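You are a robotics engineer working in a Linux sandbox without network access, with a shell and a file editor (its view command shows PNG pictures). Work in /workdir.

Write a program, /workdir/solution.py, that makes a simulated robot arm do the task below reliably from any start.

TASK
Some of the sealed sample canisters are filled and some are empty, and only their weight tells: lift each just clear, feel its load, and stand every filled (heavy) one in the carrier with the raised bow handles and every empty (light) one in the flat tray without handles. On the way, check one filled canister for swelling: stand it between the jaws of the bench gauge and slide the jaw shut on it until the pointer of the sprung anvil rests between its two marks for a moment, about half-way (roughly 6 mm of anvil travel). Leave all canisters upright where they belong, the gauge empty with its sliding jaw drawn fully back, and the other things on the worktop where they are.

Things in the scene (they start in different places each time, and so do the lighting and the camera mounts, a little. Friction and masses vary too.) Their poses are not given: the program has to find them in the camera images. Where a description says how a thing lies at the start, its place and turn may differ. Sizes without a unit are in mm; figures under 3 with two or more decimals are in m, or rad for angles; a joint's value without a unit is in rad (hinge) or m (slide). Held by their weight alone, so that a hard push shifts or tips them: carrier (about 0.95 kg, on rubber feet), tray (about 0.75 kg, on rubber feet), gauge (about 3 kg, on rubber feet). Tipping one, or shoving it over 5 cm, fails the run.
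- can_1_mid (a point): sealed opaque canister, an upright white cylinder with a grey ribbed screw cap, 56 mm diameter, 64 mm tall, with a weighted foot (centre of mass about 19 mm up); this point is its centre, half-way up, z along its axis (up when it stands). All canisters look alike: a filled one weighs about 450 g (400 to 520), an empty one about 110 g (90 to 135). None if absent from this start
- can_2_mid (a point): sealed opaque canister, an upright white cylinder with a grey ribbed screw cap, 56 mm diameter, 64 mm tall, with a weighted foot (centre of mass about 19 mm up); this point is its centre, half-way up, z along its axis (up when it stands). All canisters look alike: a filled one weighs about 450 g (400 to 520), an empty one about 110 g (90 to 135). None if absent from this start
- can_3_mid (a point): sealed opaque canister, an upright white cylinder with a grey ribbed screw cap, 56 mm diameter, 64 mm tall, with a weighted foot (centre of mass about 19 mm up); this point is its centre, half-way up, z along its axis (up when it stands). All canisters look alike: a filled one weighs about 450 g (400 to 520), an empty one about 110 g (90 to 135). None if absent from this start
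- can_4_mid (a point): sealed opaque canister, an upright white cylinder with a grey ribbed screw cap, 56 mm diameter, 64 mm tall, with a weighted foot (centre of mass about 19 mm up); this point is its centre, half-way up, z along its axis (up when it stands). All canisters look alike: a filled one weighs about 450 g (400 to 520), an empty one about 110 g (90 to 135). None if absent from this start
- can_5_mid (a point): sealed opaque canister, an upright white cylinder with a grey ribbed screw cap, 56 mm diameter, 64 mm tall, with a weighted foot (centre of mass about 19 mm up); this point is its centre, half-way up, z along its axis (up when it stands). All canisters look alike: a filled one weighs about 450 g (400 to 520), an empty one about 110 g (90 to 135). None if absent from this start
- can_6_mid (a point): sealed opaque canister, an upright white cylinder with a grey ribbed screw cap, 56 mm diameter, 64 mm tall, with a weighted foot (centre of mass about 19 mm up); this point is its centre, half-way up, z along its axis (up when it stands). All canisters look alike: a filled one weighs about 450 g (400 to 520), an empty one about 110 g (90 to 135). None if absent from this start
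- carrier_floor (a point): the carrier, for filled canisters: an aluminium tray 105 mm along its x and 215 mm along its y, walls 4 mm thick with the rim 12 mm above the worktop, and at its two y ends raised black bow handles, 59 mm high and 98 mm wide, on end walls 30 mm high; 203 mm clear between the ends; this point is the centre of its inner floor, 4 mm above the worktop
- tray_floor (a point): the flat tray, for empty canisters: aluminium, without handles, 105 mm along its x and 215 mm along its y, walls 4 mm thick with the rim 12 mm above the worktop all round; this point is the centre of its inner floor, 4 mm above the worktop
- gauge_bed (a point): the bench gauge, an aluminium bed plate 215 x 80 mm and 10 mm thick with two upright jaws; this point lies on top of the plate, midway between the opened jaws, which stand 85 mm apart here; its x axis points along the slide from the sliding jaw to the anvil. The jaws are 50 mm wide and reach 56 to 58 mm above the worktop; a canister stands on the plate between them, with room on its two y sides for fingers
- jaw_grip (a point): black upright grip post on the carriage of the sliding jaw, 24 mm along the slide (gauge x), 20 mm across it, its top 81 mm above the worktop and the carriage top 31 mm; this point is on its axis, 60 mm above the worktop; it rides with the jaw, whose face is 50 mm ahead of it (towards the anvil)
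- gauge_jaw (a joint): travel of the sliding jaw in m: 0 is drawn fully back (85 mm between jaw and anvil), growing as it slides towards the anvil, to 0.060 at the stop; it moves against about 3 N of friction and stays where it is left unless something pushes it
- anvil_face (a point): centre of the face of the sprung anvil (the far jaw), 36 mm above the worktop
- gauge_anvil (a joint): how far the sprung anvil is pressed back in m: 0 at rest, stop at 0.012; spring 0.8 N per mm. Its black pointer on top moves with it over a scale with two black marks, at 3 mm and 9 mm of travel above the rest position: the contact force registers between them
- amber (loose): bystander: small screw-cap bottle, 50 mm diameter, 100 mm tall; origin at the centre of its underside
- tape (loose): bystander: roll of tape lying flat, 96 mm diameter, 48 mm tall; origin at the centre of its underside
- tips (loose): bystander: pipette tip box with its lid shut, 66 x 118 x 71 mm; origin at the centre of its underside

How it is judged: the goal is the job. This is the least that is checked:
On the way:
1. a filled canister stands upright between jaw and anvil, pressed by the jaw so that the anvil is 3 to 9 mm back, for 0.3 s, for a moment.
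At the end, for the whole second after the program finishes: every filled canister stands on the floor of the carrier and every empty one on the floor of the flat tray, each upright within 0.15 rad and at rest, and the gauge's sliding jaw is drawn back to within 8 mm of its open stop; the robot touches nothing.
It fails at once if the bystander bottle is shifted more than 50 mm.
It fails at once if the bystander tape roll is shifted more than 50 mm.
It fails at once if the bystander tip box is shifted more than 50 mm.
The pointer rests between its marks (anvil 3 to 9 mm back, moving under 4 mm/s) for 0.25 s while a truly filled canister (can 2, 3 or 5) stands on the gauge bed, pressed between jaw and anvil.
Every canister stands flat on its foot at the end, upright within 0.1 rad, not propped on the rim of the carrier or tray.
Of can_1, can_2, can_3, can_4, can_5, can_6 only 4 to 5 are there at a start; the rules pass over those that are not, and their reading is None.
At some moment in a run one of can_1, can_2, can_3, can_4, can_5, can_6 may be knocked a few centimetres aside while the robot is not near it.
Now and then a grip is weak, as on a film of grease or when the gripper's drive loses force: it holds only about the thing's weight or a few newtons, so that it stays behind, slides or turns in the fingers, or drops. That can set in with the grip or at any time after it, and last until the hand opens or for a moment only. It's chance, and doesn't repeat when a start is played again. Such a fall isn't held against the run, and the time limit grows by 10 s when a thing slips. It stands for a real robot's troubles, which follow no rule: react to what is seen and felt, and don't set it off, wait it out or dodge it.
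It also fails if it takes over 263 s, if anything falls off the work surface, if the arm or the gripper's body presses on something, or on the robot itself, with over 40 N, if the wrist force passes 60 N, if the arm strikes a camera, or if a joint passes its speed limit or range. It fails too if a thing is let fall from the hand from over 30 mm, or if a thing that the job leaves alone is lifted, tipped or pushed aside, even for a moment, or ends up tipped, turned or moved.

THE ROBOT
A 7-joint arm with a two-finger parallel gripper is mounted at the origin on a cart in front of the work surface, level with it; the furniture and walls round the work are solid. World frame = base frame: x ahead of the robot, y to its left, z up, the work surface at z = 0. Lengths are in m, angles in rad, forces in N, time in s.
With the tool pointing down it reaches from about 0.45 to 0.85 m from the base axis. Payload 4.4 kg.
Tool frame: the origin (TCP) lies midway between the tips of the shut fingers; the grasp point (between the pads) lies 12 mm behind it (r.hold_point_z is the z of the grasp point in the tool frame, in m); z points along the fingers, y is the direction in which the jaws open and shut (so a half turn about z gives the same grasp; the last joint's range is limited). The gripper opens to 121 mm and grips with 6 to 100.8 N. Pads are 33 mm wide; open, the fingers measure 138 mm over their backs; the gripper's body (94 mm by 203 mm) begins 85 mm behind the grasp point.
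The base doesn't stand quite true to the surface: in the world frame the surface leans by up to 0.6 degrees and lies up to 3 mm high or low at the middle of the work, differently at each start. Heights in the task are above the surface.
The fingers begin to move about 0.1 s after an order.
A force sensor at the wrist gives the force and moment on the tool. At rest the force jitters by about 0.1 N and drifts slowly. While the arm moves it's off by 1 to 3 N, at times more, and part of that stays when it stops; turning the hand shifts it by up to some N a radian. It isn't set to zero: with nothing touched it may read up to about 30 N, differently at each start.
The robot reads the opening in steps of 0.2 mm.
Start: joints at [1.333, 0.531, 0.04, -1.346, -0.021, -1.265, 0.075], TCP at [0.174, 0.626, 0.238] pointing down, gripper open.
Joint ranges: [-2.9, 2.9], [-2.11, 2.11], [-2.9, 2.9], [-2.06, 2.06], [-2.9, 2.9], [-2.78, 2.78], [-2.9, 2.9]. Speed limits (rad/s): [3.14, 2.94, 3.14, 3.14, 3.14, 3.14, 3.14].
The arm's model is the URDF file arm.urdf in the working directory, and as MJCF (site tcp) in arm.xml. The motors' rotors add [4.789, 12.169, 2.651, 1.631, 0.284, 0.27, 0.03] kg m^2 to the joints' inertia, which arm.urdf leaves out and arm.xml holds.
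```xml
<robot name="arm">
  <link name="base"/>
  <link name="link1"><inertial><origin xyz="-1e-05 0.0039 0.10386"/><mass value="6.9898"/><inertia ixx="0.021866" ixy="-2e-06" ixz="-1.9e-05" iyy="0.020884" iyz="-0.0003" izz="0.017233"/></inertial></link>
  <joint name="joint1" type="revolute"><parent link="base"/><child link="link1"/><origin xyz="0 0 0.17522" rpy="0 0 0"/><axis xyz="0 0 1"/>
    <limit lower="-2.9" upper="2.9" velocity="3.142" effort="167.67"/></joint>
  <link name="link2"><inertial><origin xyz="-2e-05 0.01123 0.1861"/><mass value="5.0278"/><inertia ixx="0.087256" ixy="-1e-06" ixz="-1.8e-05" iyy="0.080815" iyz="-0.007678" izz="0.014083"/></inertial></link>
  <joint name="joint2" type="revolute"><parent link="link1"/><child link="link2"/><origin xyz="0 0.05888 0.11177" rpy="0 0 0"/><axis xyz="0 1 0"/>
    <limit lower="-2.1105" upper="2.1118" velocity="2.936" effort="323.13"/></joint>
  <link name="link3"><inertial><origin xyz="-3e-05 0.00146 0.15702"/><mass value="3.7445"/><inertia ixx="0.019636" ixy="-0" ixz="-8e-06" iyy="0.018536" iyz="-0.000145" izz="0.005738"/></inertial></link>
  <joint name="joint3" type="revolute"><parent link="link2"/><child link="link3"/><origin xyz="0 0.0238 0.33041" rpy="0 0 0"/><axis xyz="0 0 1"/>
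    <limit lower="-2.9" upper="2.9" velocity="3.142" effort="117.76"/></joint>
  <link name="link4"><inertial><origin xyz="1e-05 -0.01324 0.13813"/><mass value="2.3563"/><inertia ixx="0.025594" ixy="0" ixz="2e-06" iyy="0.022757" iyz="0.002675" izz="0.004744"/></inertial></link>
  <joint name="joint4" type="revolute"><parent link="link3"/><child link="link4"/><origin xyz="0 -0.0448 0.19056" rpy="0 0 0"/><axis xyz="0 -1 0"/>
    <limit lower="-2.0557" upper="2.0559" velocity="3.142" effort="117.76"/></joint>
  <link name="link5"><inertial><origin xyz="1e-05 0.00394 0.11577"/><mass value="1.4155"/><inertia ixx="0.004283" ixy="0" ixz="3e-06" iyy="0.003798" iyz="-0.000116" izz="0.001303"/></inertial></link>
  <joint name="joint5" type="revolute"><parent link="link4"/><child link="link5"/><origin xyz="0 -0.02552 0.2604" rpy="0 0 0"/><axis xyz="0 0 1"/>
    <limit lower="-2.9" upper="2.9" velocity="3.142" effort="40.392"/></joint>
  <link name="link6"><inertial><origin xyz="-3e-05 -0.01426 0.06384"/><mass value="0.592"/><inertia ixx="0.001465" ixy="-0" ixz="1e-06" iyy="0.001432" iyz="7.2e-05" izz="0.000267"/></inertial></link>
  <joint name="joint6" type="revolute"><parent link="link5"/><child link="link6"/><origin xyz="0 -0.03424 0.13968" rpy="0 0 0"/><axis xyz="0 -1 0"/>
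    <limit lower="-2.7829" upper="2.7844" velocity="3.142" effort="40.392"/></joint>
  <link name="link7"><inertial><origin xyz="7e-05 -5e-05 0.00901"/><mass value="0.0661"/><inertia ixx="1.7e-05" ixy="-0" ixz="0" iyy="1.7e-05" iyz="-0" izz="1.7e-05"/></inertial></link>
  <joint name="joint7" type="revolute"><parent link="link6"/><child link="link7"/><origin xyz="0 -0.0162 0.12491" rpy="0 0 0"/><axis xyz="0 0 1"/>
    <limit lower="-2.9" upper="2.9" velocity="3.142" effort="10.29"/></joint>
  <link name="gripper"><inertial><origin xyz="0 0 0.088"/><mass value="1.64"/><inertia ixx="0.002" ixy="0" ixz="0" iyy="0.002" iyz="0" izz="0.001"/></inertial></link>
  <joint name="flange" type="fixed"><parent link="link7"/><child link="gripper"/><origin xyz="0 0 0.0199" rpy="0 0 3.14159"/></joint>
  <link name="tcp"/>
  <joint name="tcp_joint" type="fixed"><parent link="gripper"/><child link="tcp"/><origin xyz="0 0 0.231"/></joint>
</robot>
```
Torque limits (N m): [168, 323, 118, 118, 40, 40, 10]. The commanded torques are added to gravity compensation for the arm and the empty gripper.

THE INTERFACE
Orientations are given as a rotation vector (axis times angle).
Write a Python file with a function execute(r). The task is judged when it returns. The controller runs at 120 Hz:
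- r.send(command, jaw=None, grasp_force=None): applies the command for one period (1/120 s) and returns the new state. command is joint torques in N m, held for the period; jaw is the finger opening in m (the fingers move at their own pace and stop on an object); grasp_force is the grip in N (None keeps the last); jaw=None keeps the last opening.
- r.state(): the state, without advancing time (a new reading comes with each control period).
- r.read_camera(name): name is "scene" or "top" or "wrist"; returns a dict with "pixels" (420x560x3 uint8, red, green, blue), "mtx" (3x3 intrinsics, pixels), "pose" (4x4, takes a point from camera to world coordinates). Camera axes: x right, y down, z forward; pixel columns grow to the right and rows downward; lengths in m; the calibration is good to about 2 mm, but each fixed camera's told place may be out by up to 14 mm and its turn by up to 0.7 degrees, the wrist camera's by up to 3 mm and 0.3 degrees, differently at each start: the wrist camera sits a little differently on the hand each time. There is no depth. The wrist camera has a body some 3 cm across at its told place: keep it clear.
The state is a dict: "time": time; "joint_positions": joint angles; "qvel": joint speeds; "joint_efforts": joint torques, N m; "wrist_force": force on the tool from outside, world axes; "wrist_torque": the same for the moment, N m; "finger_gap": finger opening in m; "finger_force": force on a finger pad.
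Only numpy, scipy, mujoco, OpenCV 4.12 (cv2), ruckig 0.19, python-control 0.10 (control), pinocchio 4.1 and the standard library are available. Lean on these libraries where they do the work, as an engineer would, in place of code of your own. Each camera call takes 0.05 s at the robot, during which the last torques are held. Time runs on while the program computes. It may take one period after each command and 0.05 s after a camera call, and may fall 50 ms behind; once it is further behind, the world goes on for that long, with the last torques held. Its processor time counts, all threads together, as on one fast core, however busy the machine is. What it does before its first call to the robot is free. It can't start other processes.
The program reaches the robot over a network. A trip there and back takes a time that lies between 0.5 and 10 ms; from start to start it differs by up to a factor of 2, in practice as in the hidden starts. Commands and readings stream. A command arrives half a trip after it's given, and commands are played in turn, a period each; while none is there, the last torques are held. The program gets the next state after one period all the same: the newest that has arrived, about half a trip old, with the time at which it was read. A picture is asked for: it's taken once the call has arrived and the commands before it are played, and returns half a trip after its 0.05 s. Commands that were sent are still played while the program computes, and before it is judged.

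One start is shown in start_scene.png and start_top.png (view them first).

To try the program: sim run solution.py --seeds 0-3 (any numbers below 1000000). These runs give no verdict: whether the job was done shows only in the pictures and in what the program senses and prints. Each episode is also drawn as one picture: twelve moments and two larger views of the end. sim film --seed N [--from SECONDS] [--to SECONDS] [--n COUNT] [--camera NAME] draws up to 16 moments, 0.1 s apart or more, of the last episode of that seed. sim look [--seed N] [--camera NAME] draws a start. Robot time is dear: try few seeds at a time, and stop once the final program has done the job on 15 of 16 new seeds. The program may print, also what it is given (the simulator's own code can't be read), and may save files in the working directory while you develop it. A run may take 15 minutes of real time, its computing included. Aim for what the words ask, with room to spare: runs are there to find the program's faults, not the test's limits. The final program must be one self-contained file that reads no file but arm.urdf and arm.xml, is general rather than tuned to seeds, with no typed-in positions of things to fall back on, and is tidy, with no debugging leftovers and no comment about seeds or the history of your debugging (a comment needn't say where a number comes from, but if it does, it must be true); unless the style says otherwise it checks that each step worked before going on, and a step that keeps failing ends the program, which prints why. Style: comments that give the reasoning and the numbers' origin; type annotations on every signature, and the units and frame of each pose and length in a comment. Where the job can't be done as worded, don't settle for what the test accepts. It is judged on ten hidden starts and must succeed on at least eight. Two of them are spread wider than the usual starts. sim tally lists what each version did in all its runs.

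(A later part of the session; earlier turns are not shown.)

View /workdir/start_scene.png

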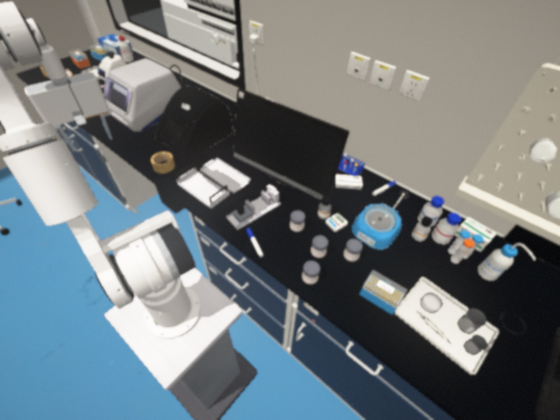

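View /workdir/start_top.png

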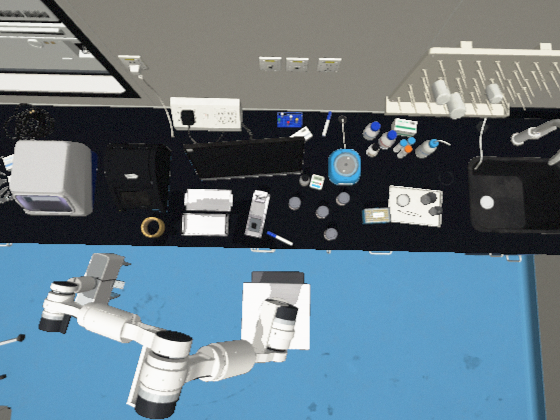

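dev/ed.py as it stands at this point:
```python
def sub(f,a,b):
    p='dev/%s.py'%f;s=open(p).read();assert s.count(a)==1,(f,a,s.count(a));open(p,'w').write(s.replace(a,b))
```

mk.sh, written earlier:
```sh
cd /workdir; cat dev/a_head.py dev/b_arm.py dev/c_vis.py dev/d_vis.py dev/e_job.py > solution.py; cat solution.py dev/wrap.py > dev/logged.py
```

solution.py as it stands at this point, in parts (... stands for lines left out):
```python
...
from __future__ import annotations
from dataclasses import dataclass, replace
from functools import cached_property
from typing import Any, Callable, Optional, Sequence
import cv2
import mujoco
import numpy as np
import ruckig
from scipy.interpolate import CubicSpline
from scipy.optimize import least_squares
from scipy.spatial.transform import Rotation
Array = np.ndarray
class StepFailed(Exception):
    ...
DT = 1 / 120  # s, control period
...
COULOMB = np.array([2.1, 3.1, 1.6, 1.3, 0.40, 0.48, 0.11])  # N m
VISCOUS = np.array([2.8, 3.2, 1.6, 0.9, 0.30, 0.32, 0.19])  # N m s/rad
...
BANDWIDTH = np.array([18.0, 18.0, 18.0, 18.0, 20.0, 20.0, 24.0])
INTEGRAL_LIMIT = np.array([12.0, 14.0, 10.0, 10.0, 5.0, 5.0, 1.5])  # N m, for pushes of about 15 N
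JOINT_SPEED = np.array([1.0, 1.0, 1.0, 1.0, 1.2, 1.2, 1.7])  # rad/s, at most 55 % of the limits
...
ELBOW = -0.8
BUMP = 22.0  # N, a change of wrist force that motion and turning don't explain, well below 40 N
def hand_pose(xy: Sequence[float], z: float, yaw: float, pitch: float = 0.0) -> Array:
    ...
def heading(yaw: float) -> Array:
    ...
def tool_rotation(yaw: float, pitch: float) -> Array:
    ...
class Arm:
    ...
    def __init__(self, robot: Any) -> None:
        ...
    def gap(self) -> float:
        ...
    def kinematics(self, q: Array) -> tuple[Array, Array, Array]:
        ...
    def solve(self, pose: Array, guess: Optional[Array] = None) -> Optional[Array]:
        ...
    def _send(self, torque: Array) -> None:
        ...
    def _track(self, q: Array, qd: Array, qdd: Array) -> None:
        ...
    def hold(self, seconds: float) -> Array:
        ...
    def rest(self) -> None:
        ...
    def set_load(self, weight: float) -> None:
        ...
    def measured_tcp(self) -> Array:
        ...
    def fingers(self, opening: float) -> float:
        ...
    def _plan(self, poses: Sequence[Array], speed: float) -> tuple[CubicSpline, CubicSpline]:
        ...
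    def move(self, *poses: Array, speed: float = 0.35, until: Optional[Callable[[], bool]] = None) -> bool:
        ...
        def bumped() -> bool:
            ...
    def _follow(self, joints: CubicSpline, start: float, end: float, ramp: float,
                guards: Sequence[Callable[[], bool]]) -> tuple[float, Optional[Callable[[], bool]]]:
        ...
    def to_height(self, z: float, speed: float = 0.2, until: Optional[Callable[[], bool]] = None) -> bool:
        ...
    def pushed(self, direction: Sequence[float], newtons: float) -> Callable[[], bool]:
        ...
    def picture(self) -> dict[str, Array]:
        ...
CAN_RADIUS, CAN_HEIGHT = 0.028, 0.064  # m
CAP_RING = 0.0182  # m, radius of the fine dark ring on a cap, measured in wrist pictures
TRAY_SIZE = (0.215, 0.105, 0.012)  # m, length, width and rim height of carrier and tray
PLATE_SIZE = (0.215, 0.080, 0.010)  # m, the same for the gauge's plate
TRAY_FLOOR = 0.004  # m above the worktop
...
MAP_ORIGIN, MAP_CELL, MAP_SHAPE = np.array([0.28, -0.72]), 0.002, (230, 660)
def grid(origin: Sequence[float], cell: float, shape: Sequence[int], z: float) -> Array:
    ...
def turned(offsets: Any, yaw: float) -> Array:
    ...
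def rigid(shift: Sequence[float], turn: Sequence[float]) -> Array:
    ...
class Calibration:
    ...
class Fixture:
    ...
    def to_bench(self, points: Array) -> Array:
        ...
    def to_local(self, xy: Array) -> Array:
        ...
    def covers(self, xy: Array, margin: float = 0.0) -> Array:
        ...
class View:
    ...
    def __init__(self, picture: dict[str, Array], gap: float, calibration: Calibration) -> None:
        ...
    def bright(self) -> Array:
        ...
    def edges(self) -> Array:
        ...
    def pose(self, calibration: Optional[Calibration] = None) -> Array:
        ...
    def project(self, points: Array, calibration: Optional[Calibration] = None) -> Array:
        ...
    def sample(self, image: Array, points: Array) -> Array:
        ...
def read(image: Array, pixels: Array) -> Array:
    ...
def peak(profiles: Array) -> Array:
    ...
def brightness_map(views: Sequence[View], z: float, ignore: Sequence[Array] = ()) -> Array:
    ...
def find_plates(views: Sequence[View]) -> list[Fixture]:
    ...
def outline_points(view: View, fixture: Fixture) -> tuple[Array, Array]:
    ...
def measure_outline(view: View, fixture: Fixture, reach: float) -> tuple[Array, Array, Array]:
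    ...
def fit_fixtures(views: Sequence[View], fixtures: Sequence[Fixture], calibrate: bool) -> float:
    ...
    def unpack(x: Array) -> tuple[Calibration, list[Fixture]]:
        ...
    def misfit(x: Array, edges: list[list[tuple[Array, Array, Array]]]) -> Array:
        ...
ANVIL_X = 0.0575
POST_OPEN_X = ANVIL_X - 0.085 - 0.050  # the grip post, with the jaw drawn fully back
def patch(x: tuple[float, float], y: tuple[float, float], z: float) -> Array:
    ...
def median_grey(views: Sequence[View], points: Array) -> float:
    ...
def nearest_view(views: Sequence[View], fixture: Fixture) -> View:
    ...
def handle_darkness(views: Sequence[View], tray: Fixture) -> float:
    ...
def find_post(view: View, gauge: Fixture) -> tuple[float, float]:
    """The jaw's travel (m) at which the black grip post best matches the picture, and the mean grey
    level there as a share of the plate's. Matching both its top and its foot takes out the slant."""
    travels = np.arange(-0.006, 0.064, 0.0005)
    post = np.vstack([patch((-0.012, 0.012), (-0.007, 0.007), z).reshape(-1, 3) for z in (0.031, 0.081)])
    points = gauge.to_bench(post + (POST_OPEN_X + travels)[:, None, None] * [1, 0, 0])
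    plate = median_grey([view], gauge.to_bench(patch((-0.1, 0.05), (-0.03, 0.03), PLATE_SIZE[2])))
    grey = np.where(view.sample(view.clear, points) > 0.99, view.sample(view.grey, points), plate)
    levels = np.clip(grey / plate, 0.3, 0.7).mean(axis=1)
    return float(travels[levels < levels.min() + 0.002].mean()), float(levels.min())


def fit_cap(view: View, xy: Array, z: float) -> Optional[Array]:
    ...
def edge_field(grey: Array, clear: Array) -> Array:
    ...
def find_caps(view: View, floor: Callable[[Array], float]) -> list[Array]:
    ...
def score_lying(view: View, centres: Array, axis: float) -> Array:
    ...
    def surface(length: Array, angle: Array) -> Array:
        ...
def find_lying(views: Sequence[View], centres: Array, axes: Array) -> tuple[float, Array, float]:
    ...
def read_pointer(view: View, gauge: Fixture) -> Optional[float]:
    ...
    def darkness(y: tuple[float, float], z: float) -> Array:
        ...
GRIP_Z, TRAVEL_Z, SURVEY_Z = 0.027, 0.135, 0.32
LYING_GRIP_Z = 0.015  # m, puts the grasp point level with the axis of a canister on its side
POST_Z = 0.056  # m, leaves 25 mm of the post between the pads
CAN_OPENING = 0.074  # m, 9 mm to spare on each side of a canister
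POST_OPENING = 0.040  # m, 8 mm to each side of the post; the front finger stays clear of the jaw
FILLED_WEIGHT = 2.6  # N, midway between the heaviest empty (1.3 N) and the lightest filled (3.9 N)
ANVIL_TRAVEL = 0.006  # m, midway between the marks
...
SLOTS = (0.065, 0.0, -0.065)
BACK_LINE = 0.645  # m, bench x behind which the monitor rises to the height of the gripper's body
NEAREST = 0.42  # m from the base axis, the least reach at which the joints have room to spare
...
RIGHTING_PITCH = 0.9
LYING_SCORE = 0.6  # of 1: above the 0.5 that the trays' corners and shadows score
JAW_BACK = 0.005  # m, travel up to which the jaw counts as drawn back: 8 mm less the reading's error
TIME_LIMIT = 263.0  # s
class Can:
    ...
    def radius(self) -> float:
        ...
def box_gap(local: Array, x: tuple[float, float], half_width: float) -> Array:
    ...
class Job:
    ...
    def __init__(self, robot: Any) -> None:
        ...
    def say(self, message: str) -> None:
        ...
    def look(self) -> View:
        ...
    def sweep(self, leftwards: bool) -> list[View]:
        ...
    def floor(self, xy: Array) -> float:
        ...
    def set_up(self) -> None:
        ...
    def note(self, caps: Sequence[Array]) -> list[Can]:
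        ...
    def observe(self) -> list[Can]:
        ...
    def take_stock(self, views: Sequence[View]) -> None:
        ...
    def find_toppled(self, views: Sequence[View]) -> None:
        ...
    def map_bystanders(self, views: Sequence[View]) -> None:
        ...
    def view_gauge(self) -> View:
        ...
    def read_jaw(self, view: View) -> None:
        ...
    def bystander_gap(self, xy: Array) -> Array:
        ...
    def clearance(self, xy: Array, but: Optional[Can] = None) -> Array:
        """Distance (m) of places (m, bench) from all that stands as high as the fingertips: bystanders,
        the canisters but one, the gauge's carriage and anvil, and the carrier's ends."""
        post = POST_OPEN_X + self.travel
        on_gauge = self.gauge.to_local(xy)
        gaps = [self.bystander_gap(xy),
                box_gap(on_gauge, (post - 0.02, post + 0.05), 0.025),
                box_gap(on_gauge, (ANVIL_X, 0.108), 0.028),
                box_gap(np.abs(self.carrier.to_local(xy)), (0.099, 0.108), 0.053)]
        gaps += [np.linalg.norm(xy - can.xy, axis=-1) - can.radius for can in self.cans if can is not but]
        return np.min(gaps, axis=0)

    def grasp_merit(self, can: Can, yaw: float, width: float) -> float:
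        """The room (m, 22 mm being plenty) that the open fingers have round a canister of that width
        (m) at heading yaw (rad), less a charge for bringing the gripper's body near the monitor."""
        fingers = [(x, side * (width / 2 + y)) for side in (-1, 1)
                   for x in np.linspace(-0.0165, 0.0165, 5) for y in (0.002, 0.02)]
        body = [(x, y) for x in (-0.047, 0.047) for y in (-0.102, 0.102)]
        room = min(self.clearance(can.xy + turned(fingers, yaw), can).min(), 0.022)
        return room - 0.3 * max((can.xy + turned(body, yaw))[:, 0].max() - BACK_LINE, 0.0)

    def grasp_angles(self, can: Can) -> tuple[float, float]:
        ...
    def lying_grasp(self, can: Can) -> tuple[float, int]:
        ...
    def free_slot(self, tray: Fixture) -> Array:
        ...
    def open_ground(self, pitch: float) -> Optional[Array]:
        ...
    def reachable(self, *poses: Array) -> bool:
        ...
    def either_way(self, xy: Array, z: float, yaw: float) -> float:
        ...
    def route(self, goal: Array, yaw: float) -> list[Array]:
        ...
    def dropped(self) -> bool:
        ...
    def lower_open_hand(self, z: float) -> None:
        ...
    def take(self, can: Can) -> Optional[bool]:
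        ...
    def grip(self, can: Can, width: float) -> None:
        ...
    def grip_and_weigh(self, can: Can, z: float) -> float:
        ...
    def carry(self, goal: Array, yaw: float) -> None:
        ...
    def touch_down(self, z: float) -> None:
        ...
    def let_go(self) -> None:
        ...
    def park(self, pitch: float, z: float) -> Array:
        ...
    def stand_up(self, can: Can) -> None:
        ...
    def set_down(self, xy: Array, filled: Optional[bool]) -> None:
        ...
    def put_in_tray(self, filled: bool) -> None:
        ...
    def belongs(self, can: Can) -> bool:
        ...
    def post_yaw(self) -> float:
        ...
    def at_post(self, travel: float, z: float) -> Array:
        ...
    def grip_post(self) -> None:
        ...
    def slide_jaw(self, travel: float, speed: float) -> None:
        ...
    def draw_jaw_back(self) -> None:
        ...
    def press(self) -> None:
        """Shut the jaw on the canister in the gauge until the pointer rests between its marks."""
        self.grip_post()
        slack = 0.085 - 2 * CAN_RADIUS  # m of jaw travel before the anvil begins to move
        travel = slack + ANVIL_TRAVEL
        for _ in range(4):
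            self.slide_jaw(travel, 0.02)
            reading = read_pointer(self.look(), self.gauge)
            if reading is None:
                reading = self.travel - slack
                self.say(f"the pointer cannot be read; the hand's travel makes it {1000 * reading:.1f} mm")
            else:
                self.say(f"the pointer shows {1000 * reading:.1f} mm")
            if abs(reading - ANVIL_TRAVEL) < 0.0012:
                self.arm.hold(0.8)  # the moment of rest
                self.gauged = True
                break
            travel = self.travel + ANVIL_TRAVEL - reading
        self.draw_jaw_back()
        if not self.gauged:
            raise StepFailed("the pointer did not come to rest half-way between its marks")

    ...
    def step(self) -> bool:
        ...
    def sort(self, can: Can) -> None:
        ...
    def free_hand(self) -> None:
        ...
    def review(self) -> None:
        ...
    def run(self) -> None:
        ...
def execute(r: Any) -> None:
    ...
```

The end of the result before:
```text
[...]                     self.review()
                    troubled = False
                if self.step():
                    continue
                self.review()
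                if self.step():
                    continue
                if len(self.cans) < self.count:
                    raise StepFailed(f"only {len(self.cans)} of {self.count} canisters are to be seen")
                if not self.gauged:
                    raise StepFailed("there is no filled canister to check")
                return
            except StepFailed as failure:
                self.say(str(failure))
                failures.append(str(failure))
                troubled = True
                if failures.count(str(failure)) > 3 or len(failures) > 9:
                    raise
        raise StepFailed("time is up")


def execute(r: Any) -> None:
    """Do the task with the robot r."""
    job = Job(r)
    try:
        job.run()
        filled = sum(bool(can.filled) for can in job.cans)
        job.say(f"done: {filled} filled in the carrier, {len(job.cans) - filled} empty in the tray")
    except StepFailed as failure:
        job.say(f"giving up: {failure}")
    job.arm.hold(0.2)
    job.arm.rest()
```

```bash
cd /workdir; python - <<'E'
import sys;sys.path.insert(0,'dev')
from ed import sub
sub('e_job','''        for _ in range(4):
            self.slide_jaw''','''        for tolerance in (0.0008, 0.001, 0.0015, 0.0015):  # m; the marks are 3 mm to either side
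            self.slide_jaw''')
sub('e_job','ANVIL_TRAVEL) < 0.0012:','ANVIL_TRAVEL) < tolerance:')
sub('e_job','travel = self.travel + ANVIL_TRAVEL - reading','travel += ANVIL_TRAVEL - reading')
sub('e_job','''        fingers = [(x, side''','''        # Outlines in m, along and across the heading: 33 mm pads opened by 9 mm, and the 94 x 203 mm body.
        fingers = [(x, side''')
sub('e_job','''        post = POST_OPEN_X + self.travel
''','''        post = POST_OPEN_X + self.travel  # the boxes below are in m, in their fixtures' frames
''')
sub('d_vis','''    post = np.vstack(''','''    # The post's cross-section (m, about its axis) on the carriage, 31 mm up, and at its top, 81 mm up.
    post = np.vstack(''')
E
sh dev/mk.sh; awk 'length>120' solution.py; sim run solution.py --seeds 200-203; sim run solution.py --seeds 204-207
```

```text
seed 200: ran (123.38 s, 1.2 s of it while the program computed)
  peaks (forces smoothed over 0.04 s; joint_speed as a share of its limit): {'wrist_N': 9.96, 'joint_speed': 0.54}
  printed:
      10.7 s  5 canisters; the jaw stands at 27 mm
      17.6 s  the jaw is drawn back to 0.0 mm
      23.4 s  filled canister, 4.4 N
      35.7 s  the pointer shows 5.4 mm
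      40.5 s  the jaw is drawn back to 1.0 mm
      46.7 s  filled canister, 4.3 N
      60.2 s  filled canister, 5.0 N
      74.8 s  empty canister, 1.4 N
      90.1 s  filled canister, 5.0 N
     105.1 s  empty canister, 1.4 N
     121.5 s  done: 3 filled in the carrier, 2 empty in the tray
seed 201: ran (125.47 s, 1.01 s of it while the program computed)
  peaks (forces smoothed over 0.04 s; joint_speed as a share of its limit): {'wrist_N': 11.61, 'joint_speed': 0.54}
  printed:
      10.4 s  5 canisters; the jaw stands at 49 mm
      18.0 s  the jaw is drawn back to 1.3 mm
      25.6 s  filled canister, 5.1 N
      37.6 s  the pointer shows 5.7 mm
      42.4 s  the jaw is drawn back to 2.0 mm
      48.7 s  filled canister, 5.0 N
      63.6 s  filled canister, 4.3 N
      78.2 s  empty canister, 1.5 N
      93.0 s  filled canister, 4.1 N
     107.9 s  empty canister, 1.0 N
     123.6 s  done: 3 filled in the carrier, 2 empty in the tray
seed 202: ran (136.85 s, 1.1 s of it while the program computed)
  peaks (forces smoothed over 0.04 s; joint_speed as a share of its limit): {'wrist_N': 10.18, 'joint_speed': 0.54}
  printed:
      10.6 s  5 canisters; the jaw stands at 26 mm
      17.6 s  the jaw is drawn back to 0.0 mm
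      23.7 s  empty canister, 1.3 N
      38.3 s  filled canister, 5.1 N
      51.1 s  the pointer shows 5.5 mm
      55.9 s  the jaw is drawn back to 0.0 mm
      62.2 s  filled canister, 5.1 N
      75.3 s  empty canister, 1.3 N
      88.3 s  empty canister, 1.4 N
     103.7 s  filled canister, 4.8 N
     119.0 s  empty canister, 1.1 N
     135.0 s  done: 2 filled in the carrier, 3 empty in the tray
seed 203: ran (144.07 s, 1.41 s of it while the program computed)
  peaks (forces smoothed over 0.04 s; joint_speed as a share of its limit): {'wrist_N': 18.55, 'joint_speed': 0.54}
  printed:
      10.4 s  5 canisters; the jaw stands at 18 mm
      17.3 s  the jaw is drawn back to 0.8 mm
      23.2 s  filled canister, 4.3 N
      35.6 s  the pointer shows 5.5 mm
      40.3 s  the jaw is drawn back to 1.0 mm
      46.6 s  the load is unclear: 2.1 N, then 4.2 N
      65.8 s  filled canister, 4.2 N
      80.8 s  empty canister, 1.4 N
      95.9 s  empty canister, 1.1 N
     111.1 s  filled canister, 4.3 N
     126.7 s  filled canister, 4.3 N
     142.3 s  done: 3 filled in the carrier, 2 empty in the tray
seed 200 drawn, picture: /workdir/pics/film_33_200.png
seed 201 drawn, picture: /workdir/pics/film_33_201.png
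seed 202 drawn, picture: /workdir/pics/film_33_202.png
seed 203 drawn, picture: /workdir/pics/film_33_203.png
4 run
seed 204: ran (123.47 s, 0.97 s of it while the program computed)
  peaks (forces smoothed over 0.04 s; joint_speed as a share of its limit): {'wrist_N': 11.07, 'joint_speed': 0.54}
  printed:
      10.4 s  5 canisters; the jaw stands at 34 mm
      17.5 s  the jaw is drawn back to 0.5 mm
      23.4 s  filled canister, 4.5 N
      35.5 s  the pointer shows 5.5 mm
      40.3 s  the jaw is drawn back to 1.0 mm
      46.5 s  filled canister, 4.5 N
      60.8 s  empty canister, 1.2 N
      75.8 s  empty canister, 1.2 N
      91.0 s  filled canister, 4.8 N
     106.3 s  filled canister, 4.6 N
     121.6 s  done: 3 filled in the carrier, 2 empty in the tray
seed 205: ran (113.17 s, 1.25 s of it while the program computed)
  peaks (forces smoothed over 0.04 s; joint_speed as a share of its limit): {'wrist_N': 10.34, 'joint_speed': 0.54}
  printed:
      10.7 s  4 canisters; the jaw stands at 9 mm
      17.3 s  the jaw is drawn back to 0.0 mm
      23.6 s  filled canister, 5.2 N
      35.9 s  the pointer shows 5.3 mm
      40.7 s  the jaw is drawn back to 0.0 mm
      47.0 s  filled canister, 5.1 N
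      57.3 s  the canister has moved
      62.8 s  empty canister, 0.9 N
      78.6 s  filled canister, 4.4 N
      94.8 s  empty canister, 1.2 N
     111.1 s  done: 2 filled in the carrier, 2 empty in the tray
seed 206: stopped at 106.27 s: the force at the wrist passed 60 N (106.27 s, 1.23 s of it while the program computed)
  peaks (forces smoothed over 0.04 s; joint_speed as a share of its limit): {'wrist_N': 60.19, 'joint_speed': 0.54}
  printed:
      10.8 s  4 canisters; the jaw stands at 46 mm
      18.4 s  the jaw is drawn back to 0.3 mm
      24.4 s  filled canister, 4.9 N
      36.8 s  the pointer shows 5.8 mm
      41.6 s  the jaw is drawn back to -1.6 mm
      47.9 s  filled canister, 4.9 N
      63.0 s  filled canister, 4.3 N
      78.1 s  the canister slipped out as it was lifted
      93.1 s  empty canister, 1.2 N
     105.4 s  the fingers met something on the way down
     105.9 s  the hand bumped into something near [ 0.477 -0.476  0.064]
seed 207: ran (121.49 s, 1.61 s of it while the program computed)
  peaks (forces smoothed over 0.04 s; joint_speed as a share of its limit): {'wrist_N': 9.43, 'joint_speed': 0.54}
  printed:
      10.7 s  4 canisters; the jaw stands at 30 mm
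      18.0 s  the jaw is drawn back to -0.2 mm
      24.2 s  empty canister, 1.2 N
      39.0 s  filled canister, 4.8 N
      51.8 s  the pointer shows 5.4 mm
      56.5 s  the jaw is drawn back to 0.3 mm
      62.9 s  filled canister, 5.0 N
      72.8 s  a canister is no longer where it was
      87.2 s  filled canister, 4.9 N
     103.1 s  filled canister, 4.5 N
     119.6 s  done: 3 filled in the carrier, 1 empty in the tray
seed 204 drawn, picture: /workdir/pics/film_37_204.png
seed 205 drawn, picture: /workdir/pics/film_37_205.png
seed 206 drawn, picture: /workdir/pics/film_37_206.png
seed 207 drawn, picture: /workdir/pics/film_37_207.png
4 run
```

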